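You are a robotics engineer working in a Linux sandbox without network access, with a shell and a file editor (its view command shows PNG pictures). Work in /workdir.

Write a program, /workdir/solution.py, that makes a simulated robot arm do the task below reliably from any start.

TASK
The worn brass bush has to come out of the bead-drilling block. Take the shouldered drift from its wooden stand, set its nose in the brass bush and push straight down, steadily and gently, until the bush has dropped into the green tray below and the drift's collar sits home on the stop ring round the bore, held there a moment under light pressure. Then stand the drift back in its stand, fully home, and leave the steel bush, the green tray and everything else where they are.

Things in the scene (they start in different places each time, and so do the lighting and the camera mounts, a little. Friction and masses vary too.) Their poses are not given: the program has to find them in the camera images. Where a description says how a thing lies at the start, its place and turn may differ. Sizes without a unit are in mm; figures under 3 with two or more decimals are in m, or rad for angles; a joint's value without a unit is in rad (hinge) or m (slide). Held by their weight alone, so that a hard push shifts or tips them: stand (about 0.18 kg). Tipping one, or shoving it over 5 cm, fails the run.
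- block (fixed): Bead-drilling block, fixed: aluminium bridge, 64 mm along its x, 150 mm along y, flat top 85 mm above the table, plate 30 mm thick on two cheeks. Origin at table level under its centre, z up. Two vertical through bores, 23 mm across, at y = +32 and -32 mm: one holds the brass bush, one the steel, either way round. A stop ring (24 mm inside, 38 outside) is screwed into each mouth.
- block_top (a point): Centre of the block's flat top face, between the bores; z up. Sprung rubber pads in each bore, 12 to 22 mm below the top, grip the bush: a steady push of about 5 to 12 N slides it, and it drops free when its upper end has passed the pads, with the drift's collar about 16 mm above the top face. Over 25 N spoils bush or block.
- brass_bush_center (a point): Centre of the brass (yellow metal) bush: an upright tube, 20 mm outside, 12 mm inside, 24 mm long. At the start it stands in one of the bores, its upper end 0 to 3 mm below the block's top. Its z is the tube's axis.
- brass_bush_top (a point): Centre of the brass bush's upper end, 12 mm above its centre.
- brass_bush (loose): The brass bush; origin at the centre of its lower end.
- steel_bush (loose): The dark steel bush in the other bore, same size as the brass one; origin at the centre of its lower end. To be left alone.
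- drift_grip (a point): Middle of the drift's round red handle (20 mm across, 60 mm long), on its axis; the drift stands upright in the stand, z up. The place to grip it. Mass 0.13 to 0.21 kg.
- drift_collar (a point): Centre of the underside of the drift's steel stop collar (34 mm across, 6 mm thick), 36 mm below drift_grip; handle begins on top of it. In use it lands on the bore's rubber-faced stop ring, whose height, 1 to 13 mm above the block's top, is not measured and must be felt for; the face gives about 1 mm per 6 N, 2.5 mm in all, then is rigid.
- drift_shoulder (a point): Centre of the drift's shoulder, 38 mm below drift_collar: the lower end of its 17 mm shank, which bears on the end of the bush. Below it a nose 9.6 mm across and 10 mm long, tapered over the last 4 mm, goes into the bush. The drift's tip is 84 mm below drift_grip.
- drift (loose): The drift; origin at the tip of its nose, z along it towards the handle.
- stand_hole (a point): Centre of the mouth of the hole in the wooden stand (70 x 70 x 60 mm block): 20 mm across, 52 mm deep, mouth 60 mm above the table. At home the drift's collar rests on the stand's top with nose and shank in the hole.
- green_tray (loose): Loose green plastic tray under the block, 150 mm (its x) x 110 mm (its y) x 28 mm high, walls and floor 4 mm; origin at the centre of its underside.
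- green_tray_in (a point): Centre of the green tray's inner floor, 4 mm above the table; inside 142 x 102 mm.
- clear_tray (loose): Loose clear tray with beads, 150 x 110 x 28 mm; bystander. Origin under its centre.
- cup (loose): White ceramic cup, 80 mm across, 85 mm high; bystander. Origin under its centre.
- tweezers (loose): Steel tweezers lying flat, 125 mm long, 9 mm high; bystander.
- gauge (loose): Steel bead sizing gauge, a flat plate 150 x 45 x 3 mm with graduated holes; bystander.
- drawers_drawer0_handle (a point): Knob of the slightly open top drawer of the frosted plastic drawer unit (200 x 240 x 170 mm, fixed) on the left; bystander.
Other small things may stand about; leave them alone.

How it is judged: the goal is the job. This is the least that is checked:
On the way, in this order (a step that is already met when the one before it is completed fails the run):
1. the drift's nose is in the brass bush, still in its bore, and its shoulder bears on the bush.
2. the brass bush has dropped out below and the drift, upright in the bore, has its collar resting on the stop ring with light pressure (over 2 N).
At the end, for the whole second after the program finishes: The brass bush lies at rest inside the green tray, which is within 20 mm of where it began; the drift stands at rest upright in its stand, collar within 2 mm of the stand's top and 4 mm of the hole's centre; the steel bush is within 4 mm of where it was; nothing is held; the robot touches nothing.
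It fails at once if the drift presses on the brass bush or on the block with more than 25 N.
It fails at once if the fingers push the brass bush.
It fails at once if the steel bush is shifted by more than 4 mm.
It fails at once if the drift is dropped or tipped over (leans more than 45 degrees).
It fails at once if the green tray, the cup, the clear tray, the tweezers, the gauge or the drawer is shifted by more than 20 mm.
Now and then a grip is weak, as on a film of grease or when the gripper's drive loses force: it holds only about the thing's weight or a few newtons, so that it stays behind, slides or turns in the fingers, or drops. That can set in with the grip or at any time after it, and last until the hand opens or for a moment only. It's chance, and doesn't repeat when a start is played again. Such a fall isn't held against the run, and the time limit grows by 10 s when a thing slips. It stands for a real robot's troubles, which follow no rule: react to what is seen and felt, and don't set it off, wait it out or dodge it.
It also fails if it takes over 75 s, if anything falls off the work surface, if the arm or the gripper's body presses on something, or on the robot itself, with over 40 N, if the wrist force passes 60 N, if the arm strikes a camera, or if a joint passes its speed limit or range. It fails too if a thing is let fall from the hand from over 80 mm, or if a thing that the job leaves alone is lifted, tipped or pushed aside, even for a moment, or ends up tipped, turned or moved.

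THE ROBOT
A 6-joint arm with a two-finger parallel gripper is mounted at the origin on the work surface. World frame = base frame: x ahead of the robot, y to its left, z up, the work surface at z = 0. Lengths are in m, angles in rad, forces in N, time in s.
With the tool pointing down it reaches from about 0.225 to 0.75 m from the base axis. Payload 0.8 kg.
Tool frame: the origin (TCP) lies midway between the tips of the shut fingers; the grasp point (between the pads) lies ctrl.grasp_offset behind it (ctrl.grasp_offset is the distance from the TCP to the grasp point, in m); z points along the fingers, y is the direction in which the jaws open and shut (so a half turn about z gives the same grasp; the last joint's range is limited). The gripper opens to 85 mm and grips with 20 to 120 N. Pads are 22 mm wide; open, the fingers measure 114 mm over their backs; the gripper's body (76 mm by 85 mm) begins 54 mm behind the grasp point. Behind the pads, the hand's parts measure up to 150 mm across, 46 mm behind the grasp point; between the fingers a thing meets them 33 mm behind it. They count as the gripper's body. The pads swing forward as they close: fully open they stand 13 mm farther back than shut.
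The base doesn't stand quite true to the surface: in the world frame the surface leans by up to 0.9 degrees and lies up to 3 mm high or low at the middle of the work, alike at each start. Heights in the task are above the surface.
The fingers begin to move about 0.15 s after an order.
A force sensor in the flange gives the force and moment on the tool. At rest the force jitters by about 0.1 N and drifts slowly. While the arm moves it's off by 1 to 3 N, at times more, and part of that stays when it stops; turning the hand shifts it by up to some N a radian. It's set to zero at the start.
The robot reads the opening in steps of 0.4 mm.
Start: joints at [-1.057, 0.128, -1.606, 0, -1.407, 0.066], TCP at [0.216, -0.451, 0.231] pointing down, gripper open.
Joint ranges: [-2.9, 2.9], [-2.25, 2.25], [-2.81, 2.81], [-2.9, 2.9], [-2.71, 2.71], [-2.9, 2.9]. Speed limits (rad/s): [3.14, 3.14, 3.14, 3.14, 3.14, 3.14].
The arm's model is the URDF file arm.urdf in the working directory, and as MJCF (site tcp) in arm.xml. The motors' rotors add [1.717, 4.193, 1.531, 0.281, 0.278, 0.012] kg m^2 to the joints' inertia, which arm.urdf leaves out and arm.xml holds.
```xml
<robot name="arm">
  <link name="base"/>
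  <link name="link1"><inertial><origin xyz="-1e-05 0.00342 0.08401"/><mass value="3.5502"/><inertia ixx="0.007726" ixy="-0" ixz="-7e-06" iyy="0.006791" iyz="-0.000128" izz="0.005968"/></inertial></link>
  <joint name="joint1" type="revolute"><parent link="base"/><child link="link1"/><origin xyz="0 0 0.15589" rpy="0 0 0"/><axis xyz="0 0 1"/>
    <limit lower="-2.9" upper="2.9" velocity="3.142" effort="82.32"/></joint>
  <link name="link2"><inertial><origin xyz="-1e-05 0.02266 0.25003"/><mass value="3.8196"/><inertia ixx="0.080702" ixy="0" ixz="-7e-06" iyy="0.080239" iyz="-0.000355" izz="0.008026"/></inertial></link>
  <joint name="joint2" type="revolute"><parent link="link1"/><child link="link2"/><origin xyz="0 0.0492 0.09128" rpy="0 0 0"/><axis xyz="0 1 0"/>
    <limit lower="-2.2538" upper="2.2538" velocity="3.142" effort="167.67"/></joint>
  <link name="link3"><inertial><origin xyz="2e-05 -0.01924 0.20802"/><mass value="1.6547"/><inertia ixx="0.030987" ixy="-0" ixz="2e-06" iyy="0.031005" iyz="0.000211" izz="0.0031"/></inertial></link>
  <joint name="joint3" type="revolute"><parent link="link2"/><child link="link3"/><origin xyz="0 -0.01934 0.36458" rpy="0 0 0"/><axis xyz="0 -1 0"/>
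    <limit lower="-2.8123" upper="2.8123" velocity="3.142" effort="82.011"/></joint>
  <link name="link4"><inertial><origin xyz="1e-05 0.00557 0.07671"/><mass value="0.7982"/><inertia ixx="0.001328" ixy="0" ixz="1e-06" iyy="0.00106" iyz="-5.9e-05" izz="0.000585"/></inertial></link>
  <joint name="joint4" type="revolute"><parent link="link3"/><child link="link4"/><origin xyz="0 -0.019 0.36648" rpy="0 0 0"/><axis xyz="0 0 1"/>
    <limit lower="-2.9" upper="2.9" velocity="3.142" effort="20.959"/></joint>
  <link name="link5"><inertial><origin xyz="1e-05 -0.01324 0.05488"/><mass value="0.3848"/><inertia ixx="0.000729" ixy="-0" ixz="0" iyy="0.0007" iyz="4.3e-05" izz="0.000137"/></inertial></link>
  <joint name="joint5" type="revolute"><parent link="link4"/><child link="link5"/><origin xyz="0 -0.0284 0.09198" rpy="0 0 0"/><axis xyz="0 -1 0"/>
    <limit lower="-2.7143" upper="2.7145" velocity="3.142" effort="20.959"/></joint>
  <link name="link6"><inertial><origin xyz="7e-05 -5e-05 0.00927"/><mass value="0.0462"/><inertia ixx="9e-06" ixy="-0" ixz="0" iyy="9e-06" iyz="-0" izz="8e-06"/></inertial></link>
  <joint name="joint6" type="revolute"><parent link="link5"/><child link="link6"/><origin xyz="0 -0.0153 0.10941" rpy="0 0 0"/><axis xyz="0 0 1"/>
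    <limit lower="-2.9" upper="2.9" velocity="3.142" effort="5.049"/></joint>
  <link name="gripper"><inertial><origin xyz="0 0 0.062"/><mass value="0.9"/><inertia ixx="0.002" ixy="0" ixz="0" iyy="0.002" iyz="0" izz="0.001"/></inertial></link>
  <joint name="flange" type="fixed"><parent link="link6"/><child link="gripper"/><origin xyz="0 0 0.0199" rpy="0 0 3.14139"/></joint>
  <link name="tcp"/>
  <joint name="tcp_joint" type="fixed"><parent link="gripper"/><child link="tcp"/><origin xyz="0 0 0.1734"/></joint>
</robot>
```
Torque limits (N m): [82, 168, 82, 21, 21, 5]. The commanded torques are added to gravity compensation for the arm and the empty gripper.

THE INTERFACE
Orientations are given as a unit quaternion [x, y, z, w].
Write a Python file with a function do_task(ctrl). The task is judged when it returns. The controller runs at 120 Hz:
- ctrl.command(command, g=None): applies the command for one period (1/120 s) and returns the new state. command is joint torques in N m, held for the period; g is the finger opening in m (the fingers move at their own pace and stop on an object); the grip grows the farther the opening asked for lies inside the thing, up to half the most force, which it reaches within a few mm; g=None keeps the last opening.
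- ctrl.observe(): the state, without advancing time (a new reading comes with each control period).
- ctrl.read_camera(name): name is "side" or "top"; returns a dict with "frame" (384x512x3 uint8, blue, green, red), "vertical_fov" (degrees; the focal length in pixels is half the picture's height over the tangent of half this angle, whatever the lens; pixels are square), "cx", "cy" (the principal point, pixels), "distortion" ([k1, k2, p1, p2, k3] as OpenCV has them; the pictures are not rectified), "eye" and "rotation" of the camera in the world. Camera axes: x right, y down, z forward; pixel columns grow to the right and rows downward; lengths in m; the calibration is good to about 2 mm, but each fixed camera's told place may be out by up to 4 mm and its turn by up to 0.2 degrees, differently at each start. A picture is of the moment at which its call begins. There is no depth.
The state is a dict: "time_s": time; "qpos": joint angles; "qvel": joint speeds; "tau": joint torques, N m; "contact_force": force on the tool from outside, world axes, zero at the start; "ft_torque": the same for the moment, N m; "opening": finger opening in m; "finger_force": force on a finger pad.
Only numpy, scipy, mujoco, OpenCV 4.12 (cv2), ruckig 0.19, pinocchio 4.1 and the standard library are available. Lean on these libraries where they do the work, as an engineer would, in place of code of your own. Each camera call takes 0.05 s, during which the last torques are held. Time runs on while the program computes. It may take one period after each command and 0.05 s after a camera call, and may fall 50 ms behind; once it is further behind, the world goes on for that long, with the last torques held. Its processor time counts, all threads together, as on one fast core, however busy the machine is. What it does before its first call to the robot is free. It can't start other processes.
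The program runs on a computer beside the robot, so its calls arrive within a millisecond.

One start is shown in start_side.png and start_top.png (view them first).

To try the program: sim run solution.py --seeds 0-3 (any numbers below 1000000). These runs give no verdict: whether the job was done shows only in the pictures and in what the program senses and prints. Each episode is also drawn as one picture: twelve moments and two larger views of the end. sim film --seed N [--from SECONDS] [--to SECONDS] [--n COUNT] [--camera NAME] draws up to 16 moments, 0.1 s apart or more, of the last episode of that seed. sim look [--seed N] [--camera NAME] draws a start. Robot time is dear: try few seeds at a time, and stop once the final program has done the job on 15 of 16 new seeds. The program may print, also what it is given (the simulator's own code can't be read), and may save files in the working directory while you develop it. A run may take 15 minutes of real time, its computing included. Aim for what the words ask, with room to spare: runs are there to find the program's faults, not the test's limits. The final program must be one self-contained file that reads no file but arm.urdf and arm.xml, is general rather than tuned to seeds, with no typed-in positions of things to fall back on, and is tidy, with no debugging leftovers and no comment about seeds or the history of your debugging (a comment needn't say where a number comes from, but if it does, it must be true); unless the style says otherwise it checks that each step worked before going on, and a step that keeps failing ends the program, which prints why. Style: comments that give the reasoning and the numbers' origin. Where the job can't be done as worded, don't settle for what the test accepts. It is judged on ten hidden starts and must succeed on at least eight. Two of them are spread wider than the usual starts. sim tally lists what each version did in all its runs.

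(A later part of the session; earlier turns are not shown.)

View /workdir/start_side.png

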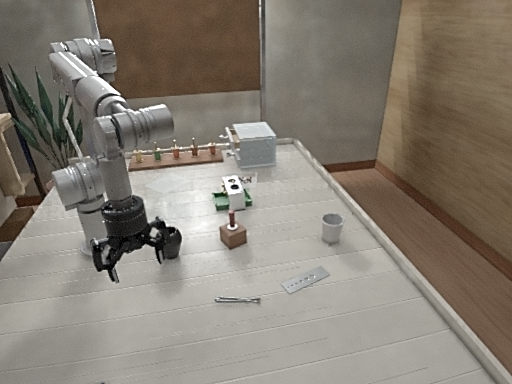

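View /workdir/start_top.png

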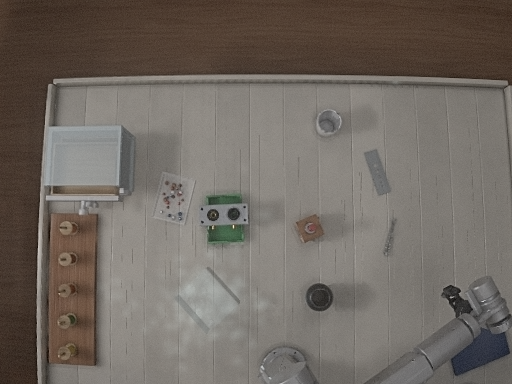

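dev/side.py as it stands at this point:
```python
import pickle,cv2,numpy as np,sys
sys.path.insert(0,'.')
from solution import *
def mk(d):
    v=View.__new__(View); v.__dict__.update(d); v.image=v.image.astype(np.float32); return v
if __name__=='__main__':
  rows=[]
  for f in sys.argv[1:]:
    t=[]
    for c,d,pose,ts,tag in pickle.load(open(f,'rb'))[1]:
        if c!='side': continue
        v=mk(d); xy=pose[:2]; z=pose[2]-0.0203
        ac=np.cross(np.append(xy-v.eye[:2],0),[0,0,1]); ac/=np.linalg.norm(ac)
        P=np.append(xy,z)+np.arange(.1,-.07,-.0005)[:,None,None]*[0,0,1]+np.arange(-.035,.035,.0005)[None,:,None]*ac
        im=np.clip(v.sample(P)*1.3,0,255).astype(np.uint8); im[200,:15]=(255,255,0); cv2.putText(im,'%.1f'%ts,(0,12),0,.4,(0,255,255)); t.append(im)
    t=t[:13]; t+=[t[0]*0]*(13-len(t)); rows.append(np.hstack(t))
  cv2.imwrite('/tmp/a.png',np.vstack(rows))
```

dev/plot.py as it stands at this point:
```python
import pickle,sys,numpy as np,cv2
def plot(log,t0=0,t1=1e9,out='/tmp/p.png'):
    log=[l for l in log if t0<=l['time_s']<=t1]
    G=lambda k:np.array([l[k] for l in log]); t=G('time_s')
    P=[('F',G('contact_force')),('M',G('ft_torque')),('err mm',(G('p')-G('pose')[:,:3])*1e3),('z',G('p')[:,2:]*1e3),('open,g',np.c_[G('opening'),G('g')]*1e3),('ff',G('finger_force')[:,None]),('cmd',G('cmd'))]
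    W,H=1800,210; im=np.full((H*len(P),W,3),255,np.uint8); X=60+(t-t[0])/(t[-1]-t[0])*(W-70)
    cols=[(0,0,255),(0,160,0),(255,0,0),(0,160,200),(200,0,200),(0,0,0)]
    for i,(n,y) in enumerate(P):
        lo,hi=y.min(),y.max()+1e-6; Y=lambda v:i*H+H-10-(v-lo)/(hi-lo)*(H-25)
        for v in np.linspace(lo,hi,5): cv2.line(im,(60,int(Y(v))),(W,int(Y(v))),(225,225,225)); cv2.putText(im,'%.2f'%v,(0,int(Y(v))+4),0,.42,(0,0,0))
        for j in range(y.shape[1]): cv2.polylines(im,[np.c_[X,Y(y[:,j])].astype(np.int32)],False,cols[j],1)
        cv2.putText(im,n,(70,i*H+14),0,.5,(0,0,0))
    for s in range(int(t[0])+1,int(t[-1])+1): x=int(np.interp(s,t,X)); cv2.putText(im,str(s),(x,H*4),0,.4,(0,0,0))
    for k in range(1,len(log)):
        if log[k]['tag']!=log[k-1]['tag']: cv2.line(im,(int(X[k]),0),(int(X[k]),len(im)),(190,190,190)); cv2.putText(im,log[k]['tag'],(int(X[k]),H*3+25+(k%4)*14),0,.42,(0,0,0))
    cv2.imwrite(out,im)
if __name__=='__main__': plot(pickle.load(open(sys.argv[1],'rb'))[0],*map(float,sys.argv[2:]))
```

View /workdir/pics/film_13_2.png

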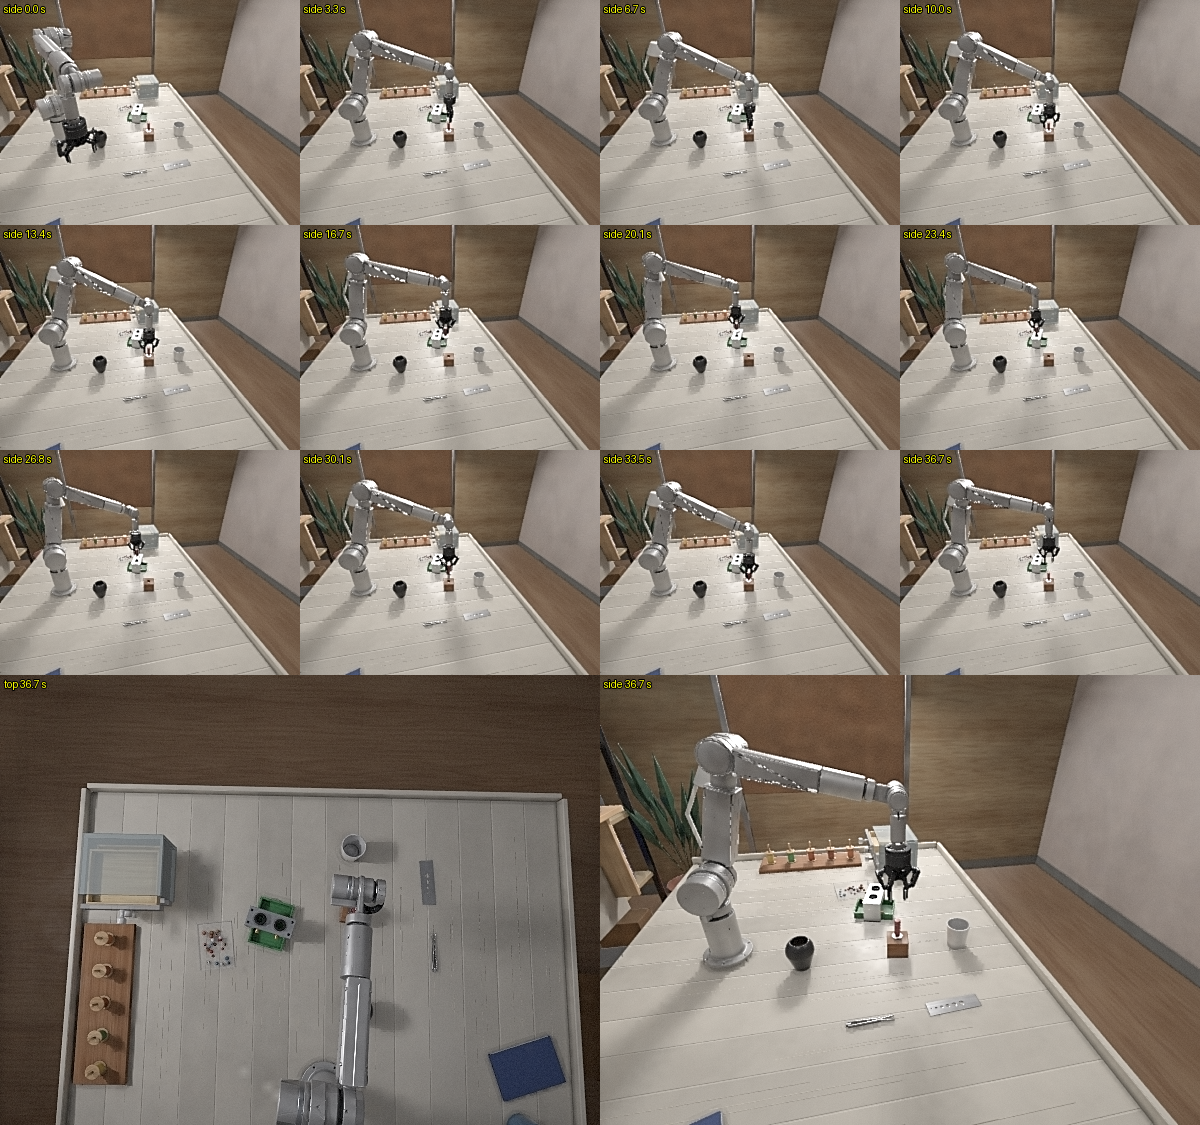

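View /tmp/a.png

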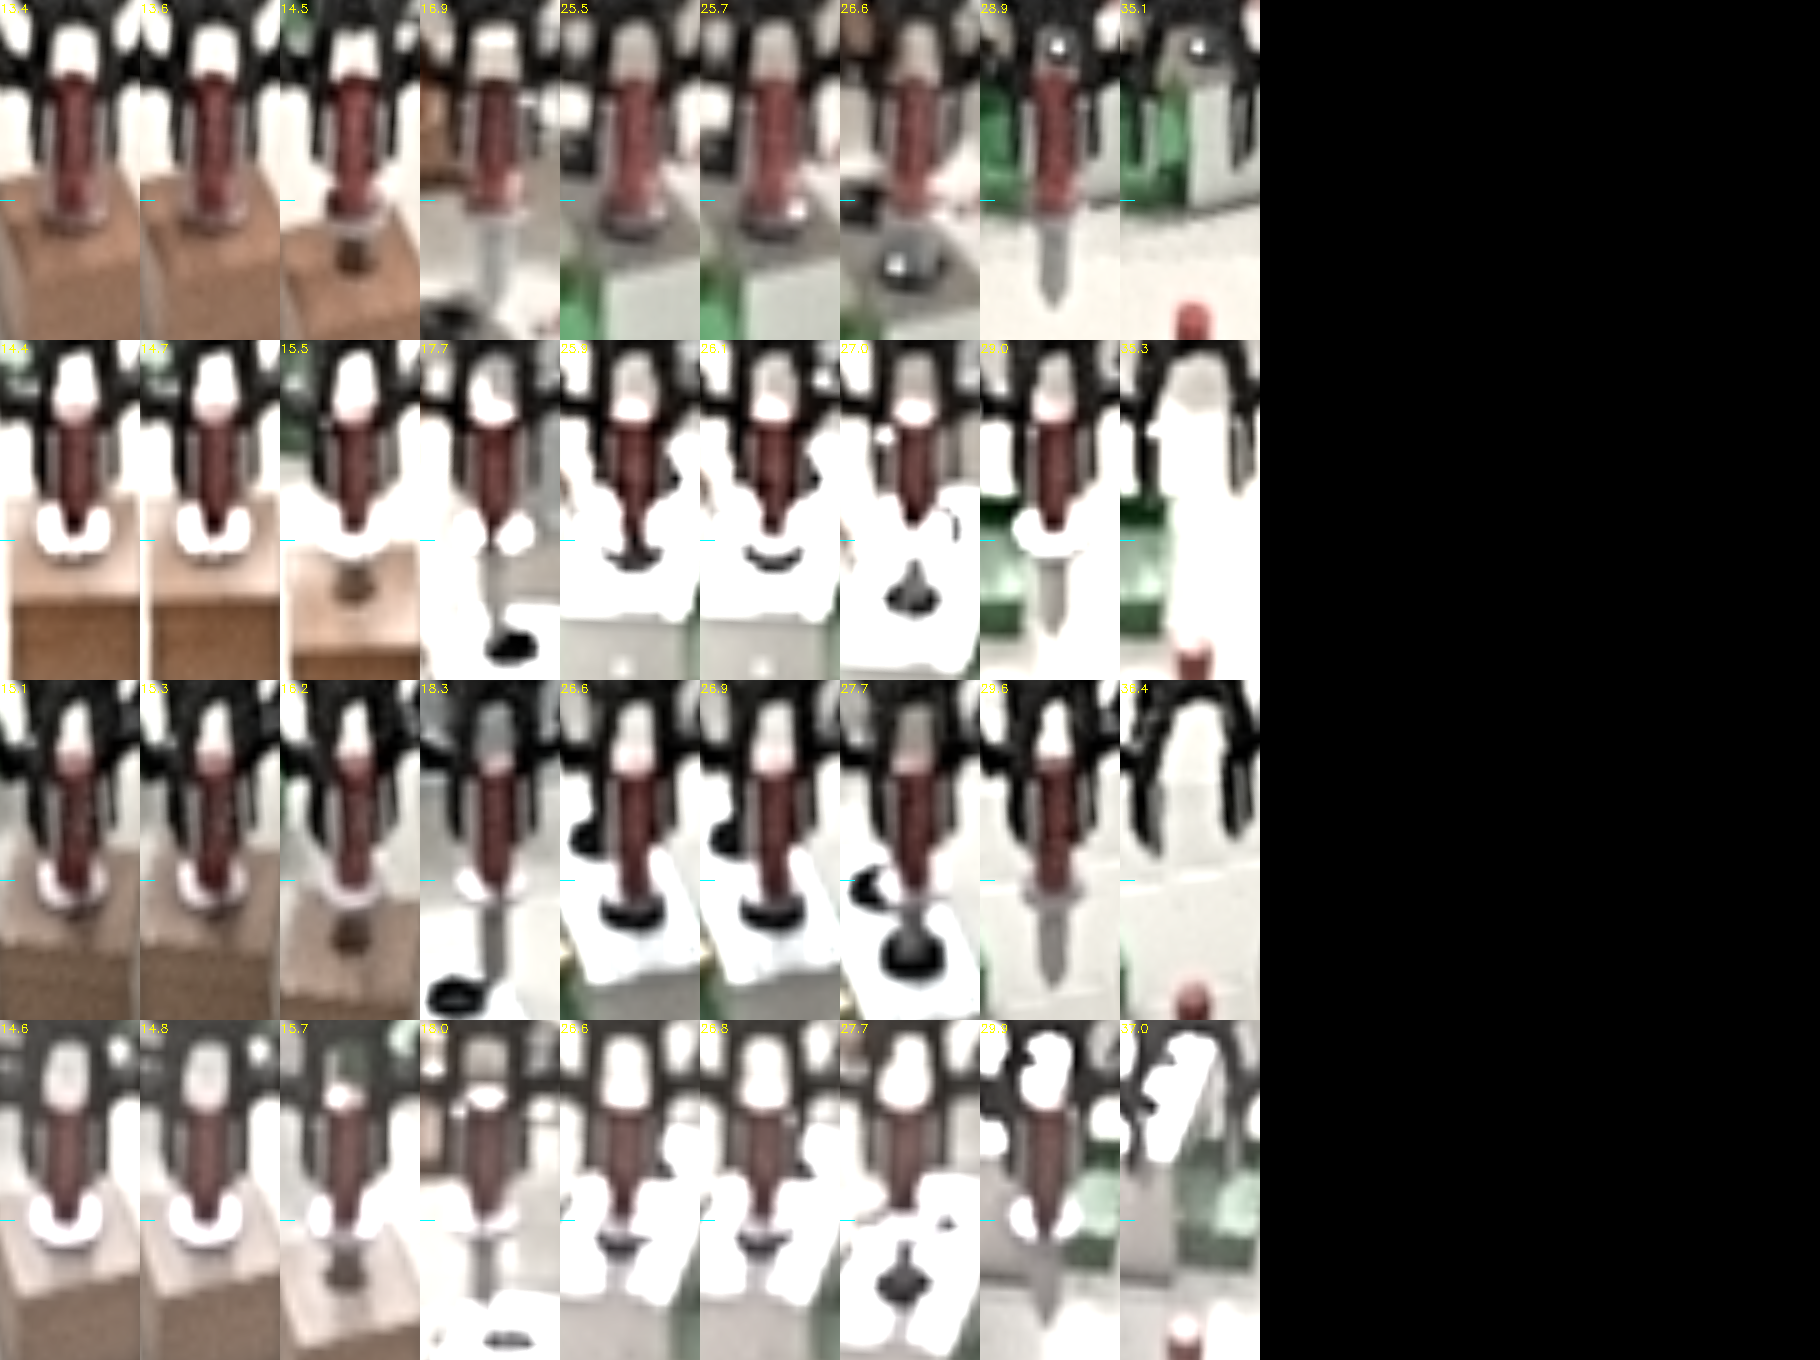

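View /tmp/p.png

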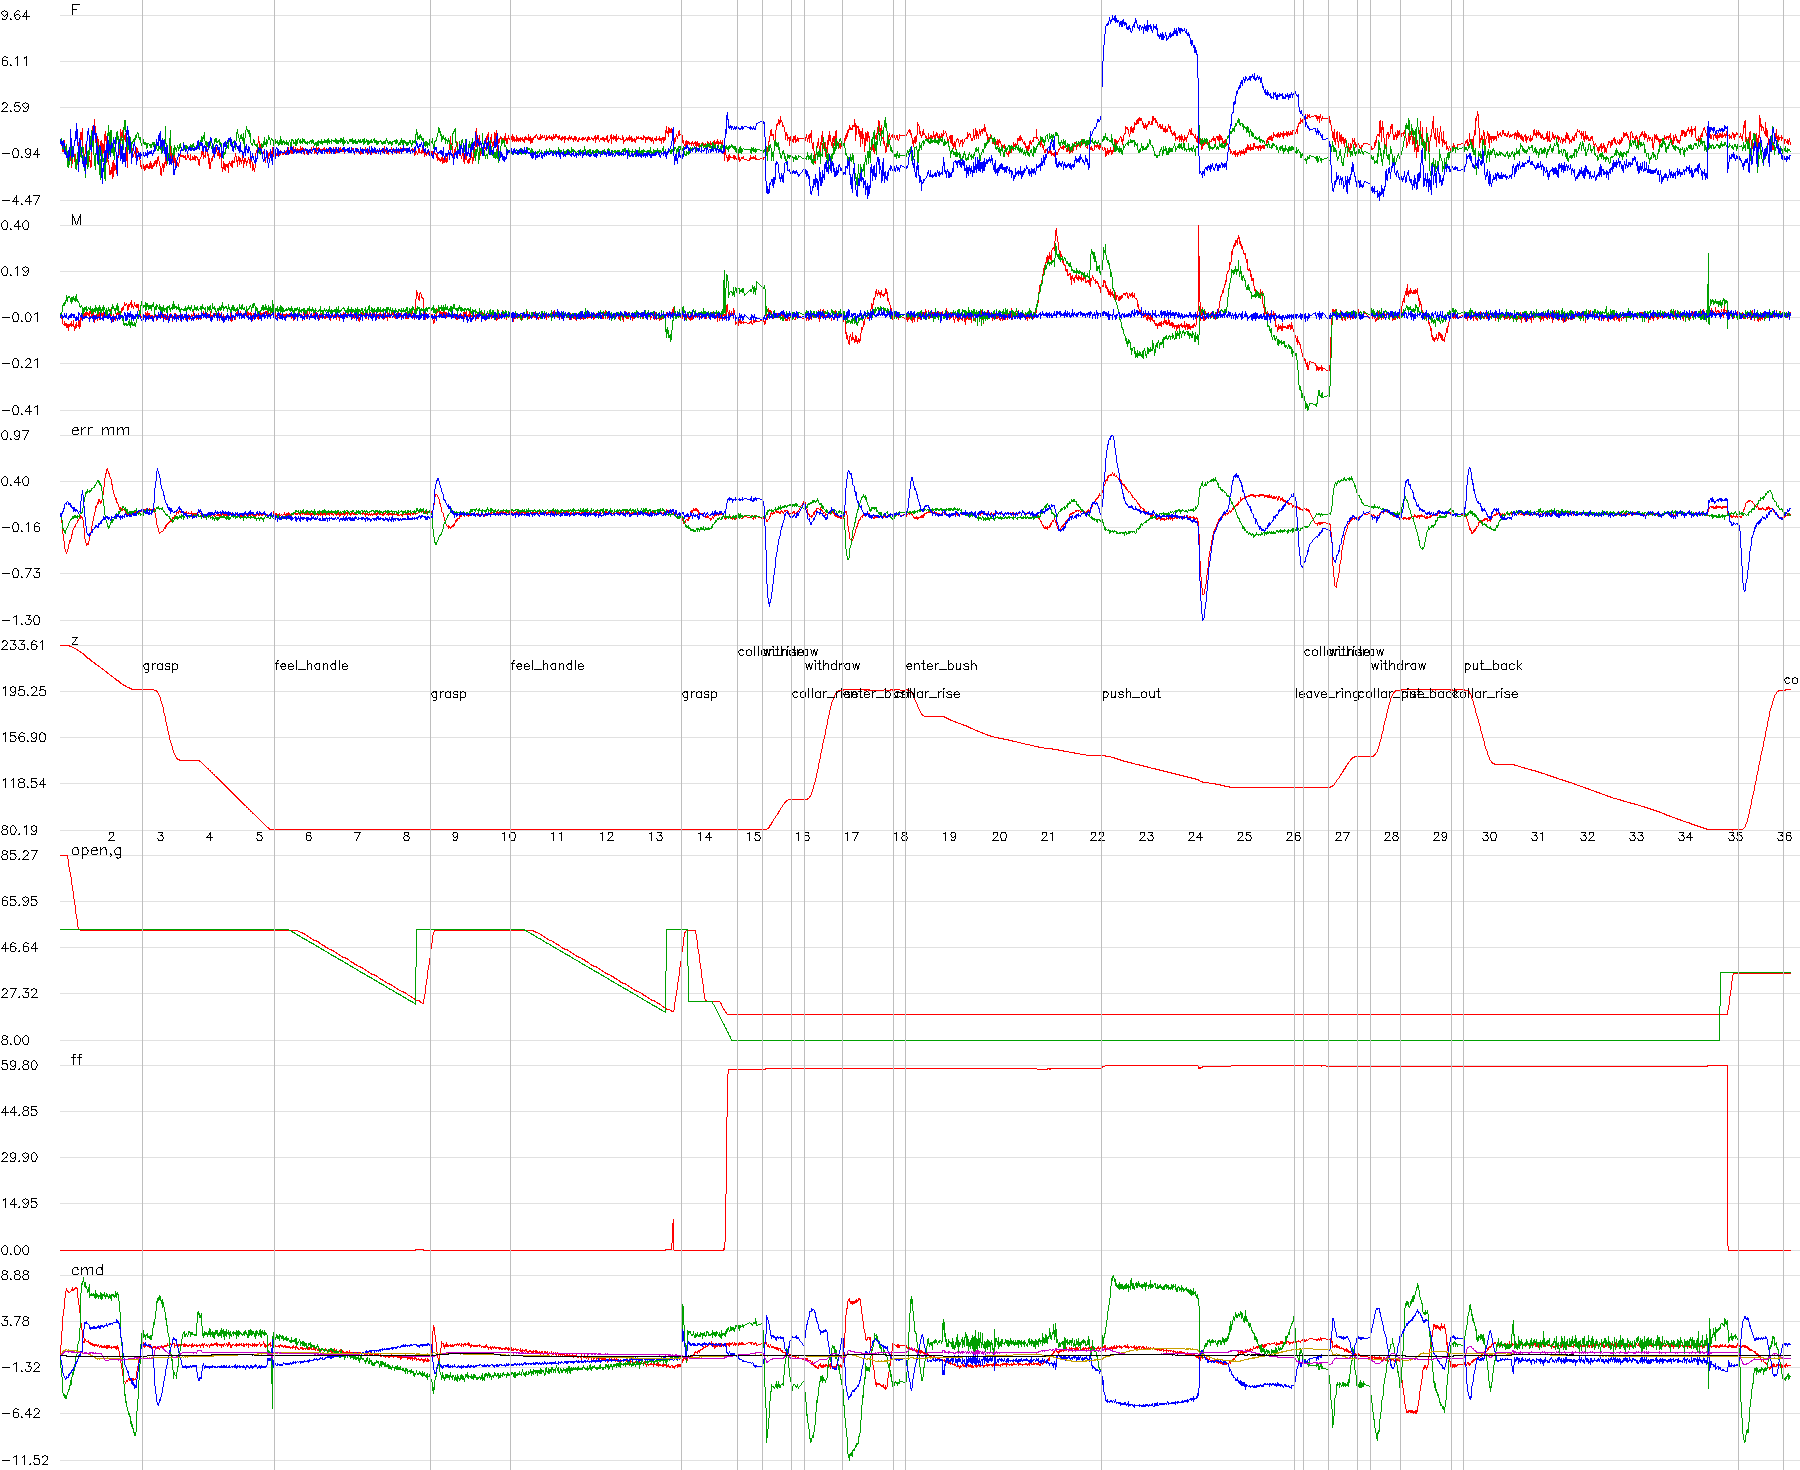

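```bash
cd /workdir; cat > dev/probe.py <<'E'
_lr=Job.leave_ring
def leave_ring(self):
    arm=self.arm; _tag[0]='probe'
    arm.move(z=BLOCK_TOP+COLLAR_TO_TIP+self.hang-0.017,speed=0.06)
    arm.look('top',3)
    c=arm.pose[:2].copy()
    for ax in np.eye(2):
        hits=[]
        for sg in (1,-1):
            arm.move(c,speed=.03); arm.tare()
            while arm.load(4)[1]@ax*-sg<0.2 and np.linalg.norm(arm.pose[:2]-c)<0.007: arm.step(arm.pose+np.r_[sg*ax*0.005*DT,0,0])
            hits.append(arm.pose[:2].copy())
        c=np.mean(hits,0); w=np.linalg.norm(hits[0]-hits[1])
    print('TRUE-EST',np.round((c-self.bore)*1e3,2),'width',round(w*1e3,1)); _pics.append(('truth',dict(bore=c,stand=self.stand,est=self.bore),None,0,''))
    arm.move(c,speed=.03); arm.move(z=self.travel_z,speed=.1)
Job.leave_ring=leave_ring
E
python3 dev/wrap.py dev/probe.py; sim run dev/run.py --seeds 5-10 | grep -v collar_rise
```

```text
seed 5: ran (42.53 s, 0.5 s of it while the program computed)
  peaks (forces smoothed over 0.04 s; joint_speed as a share of its limit): {'wrist_N': 8.12, 'joint_speed': 0.5}
  printed:
      [8.7] feel_handle [ 0.  -1.2] 
      [13.6] feel_handle [1.4 0. ] 
      [22.2] enter_bush None d=11.8 off=[-0.  0.]
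    bush pushed out with 9.4 N, collar held on the ring with 6.7 N
      [26.6] push_out None d=43.8 off=[-0.2  0. ]
    TRUE-EST [-0.87  0.47] width 6.8
      [39.9] put_back None z=60.2 off=[-0. -0.]
    the drift is back in its stand
    dev/log_223335396.pkl
seed 6: ran (43.27 s, 0.48 s of it while the program computed)
  peaks (forces smoothed over 0.04 s; joint_speed as a share of its limit): {'wrist_N': 9.71, 'joint_speed': 0.5}
  printed:
      [8.5] feel_handle [-0.   1.2] 
      [13.6] feel_handle [0.7 0. ] 
      [22.4] enter_bush None d=11.1 off=[0.8 1.2]
    bush pushed out with 11.7 N, collar held on the ring with 6.3 N
      [27.3] push_out None d=47.2 off=[0.8 1.7]
    TRUE-EST [1.29 2.23] width 6.6
      [40.7] put_back None z=60.5 off=[-0.  0.]
    the drift is back in its stand
    dev/log_223324093.pkl
seed 7: ran (42.58 s, 0.56 s of it while the program computed)
  peaks (forces smoothed over 0.04 s; joint_speed as a share of its limit): {'wrist_N': 9.06, 'joint_speed': 0.5}
  printed:
      [8.5] feel_handle [-0.   2.2] 
      [13.6] feel_handle [0.8 0. ] 
      [22.4] enter_bush None d=12.9 off=[-0.   0.5]
    bush pushed out with 11.0 N, collar held on the ring with 6.1 N
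      [26.2] push_out None d=37.6 off=[-0.5  0.8]
    TRUE-EST [0.05 1.26] width 7.0
      [40.0] put_back None z=60.4 off=[-0.  0.]
    the drift is back in its stand
    dev/log_223322849.pkl
seed 8: ran (42.13 s, 0.58 s of it while the program computed)
  peaks (forces smoothed over 0.04 s; joint_speed as a share of its limit): {'wrist_N': 8.47, 'joint_speed': 0.5}
  printed:
      [8.7] feel_handle [-0.   0.3] 
      [13.7] feel_handle [0.5 0. ] 
      [22.3] enter_bush None d=11.6 off=[-0.4  0.5]
    bush pushed out with 10.4 N, collar held on the ring with 6.3 N
      [26.0] push_out None d=36.2 off=[-0.7  1. ]
    TRUE-EST [-1.13  1.39] width 7.0
      [39.5] put_back None z=60.3 off=[-0.  0.]
    the drift is back in its stand
    dev/log_223318632.pkl
seed 9: ran (41.56 s, 0.45 s of it while the program computed)
  peaks (forces smoothed over 0.04 s; joint_speed as a share of its limit): {'wrist_N': 9.13, 'joint_speed': 0.5}
  printed:
      [8.3] feel_handle [ 0.  -2.9] 
      [12.9] feel_handle [-3.3 -0. ] 
      [21.5] enter_bush None d=10.4 off=[-0.1 -0. ]
    bush pushed out with 10.8 N, collar held on the ring with 6.1 N
      [25.6] push_out None d=38.7 off=[-0.3  0.3]
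    TRUE-EST [-0.99  0.73] width 6.7
      [39.0] put_back None z=60.2 off=[-0.1  0. ]
    the drift is back in its stand
    dev/log_223401486.pkl
seed 10: ran (58.53 s, 0.4 s of it while the program computed)
  peaks (forces smoothed over 0.04 s; joint_speed as a share of its limit): {'wrist_N': 8.12, 'joint_speed': 0.5}
  printed:
      [8.4] feel_handle [ 0.  -1.8] 
      [13.2] feel_handle [2.2 0. ] 
    the drift did not come along: gripping it again
      [22.1] feel_handle [-0.   0.5] 
      [25.7] feel_handle [-0.1 -0. ] 
      [33.4] enter_bush None d=10.9 off=[-0.3  1.2]
    bush pushed out with 9.5 N, collar held on the ring with 6.2 N
      [38.2] push_out None d=46.2 off=[-0.4  1.6]
    TRUE-EST [-0.81  2.3 ] width 7.2
      [52.0] put_back None z=94.8 off=[0. 0.]
    the drift is not fully home
    stopped: the hand met something while going down round the handle
    dev/log_223422852.pkl
seed 5 drawn, picture: /workdir/pics/film_19_5.png
seed 6 drawn, picture: /workdir/pics/film_19_6.png
seed 7 drawn, picture: /workdir/pics/film_19_7.png
seed 8 drawn, picture: /workdir/pics/film_19_8.png
seed 9 drawn, picture: /workdir/pics/film_19_9.png
seed 10 drawn, picture: /workdir/pics/film_19_10.png
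6 run
```

```bash
cd /workdir; python3 dev/side.py dev/log_223422852.pkl; python3 dev/plot.py dev/log_223422852.pkl 13 60; python3 -c "
import pickle,sys,numpy as np
sys.path.insert(0,'dev')
from side import *
for c,d,pose,ts,tag in pickle.load(open('dev/log_223422852.pkl','rb'))[1]:
    if c=='side': print(round(ts,1),pose.round(4),handle_foot(mk(d),pose[:2],pose[2]-.0203))
"; sim film --seed 10 --from 44 --to 58 --n 12
```

View /tmp/a.png

View /tmp/p.png

```text
14.7 [ 0.5992 -0.2984  0.0803 -1.5708] 0.061192328985476135
15.0 [ 0.5992 -0.2984  0.0803 -1.5708] 0.05519232898547613
15.8 [ 0.5992 -0.2984  0.1053 -1.5708] 0.013577465627325144
26.8 [ 0.5991 -0.298   0.0803 -1.5708] 0.08918268775154425
27.7 [ 0.5991 -0.298   0.1053 -1.5708] 0.08856819049523557
29.9 [ 0.6203 -0.0526  0.1963 -1.5708] None
46.4 [ 0.5992 -0.2984  0.1963 -1.5708] 0.011339363003655656
53.0 [ 0.5992 -0.2984  0.1963 -1.5708] None
53.6 [ 0.5992 -0.2984  0.2163 -1.5708] None
picture: /workdir/pics/part_0_10.png
```

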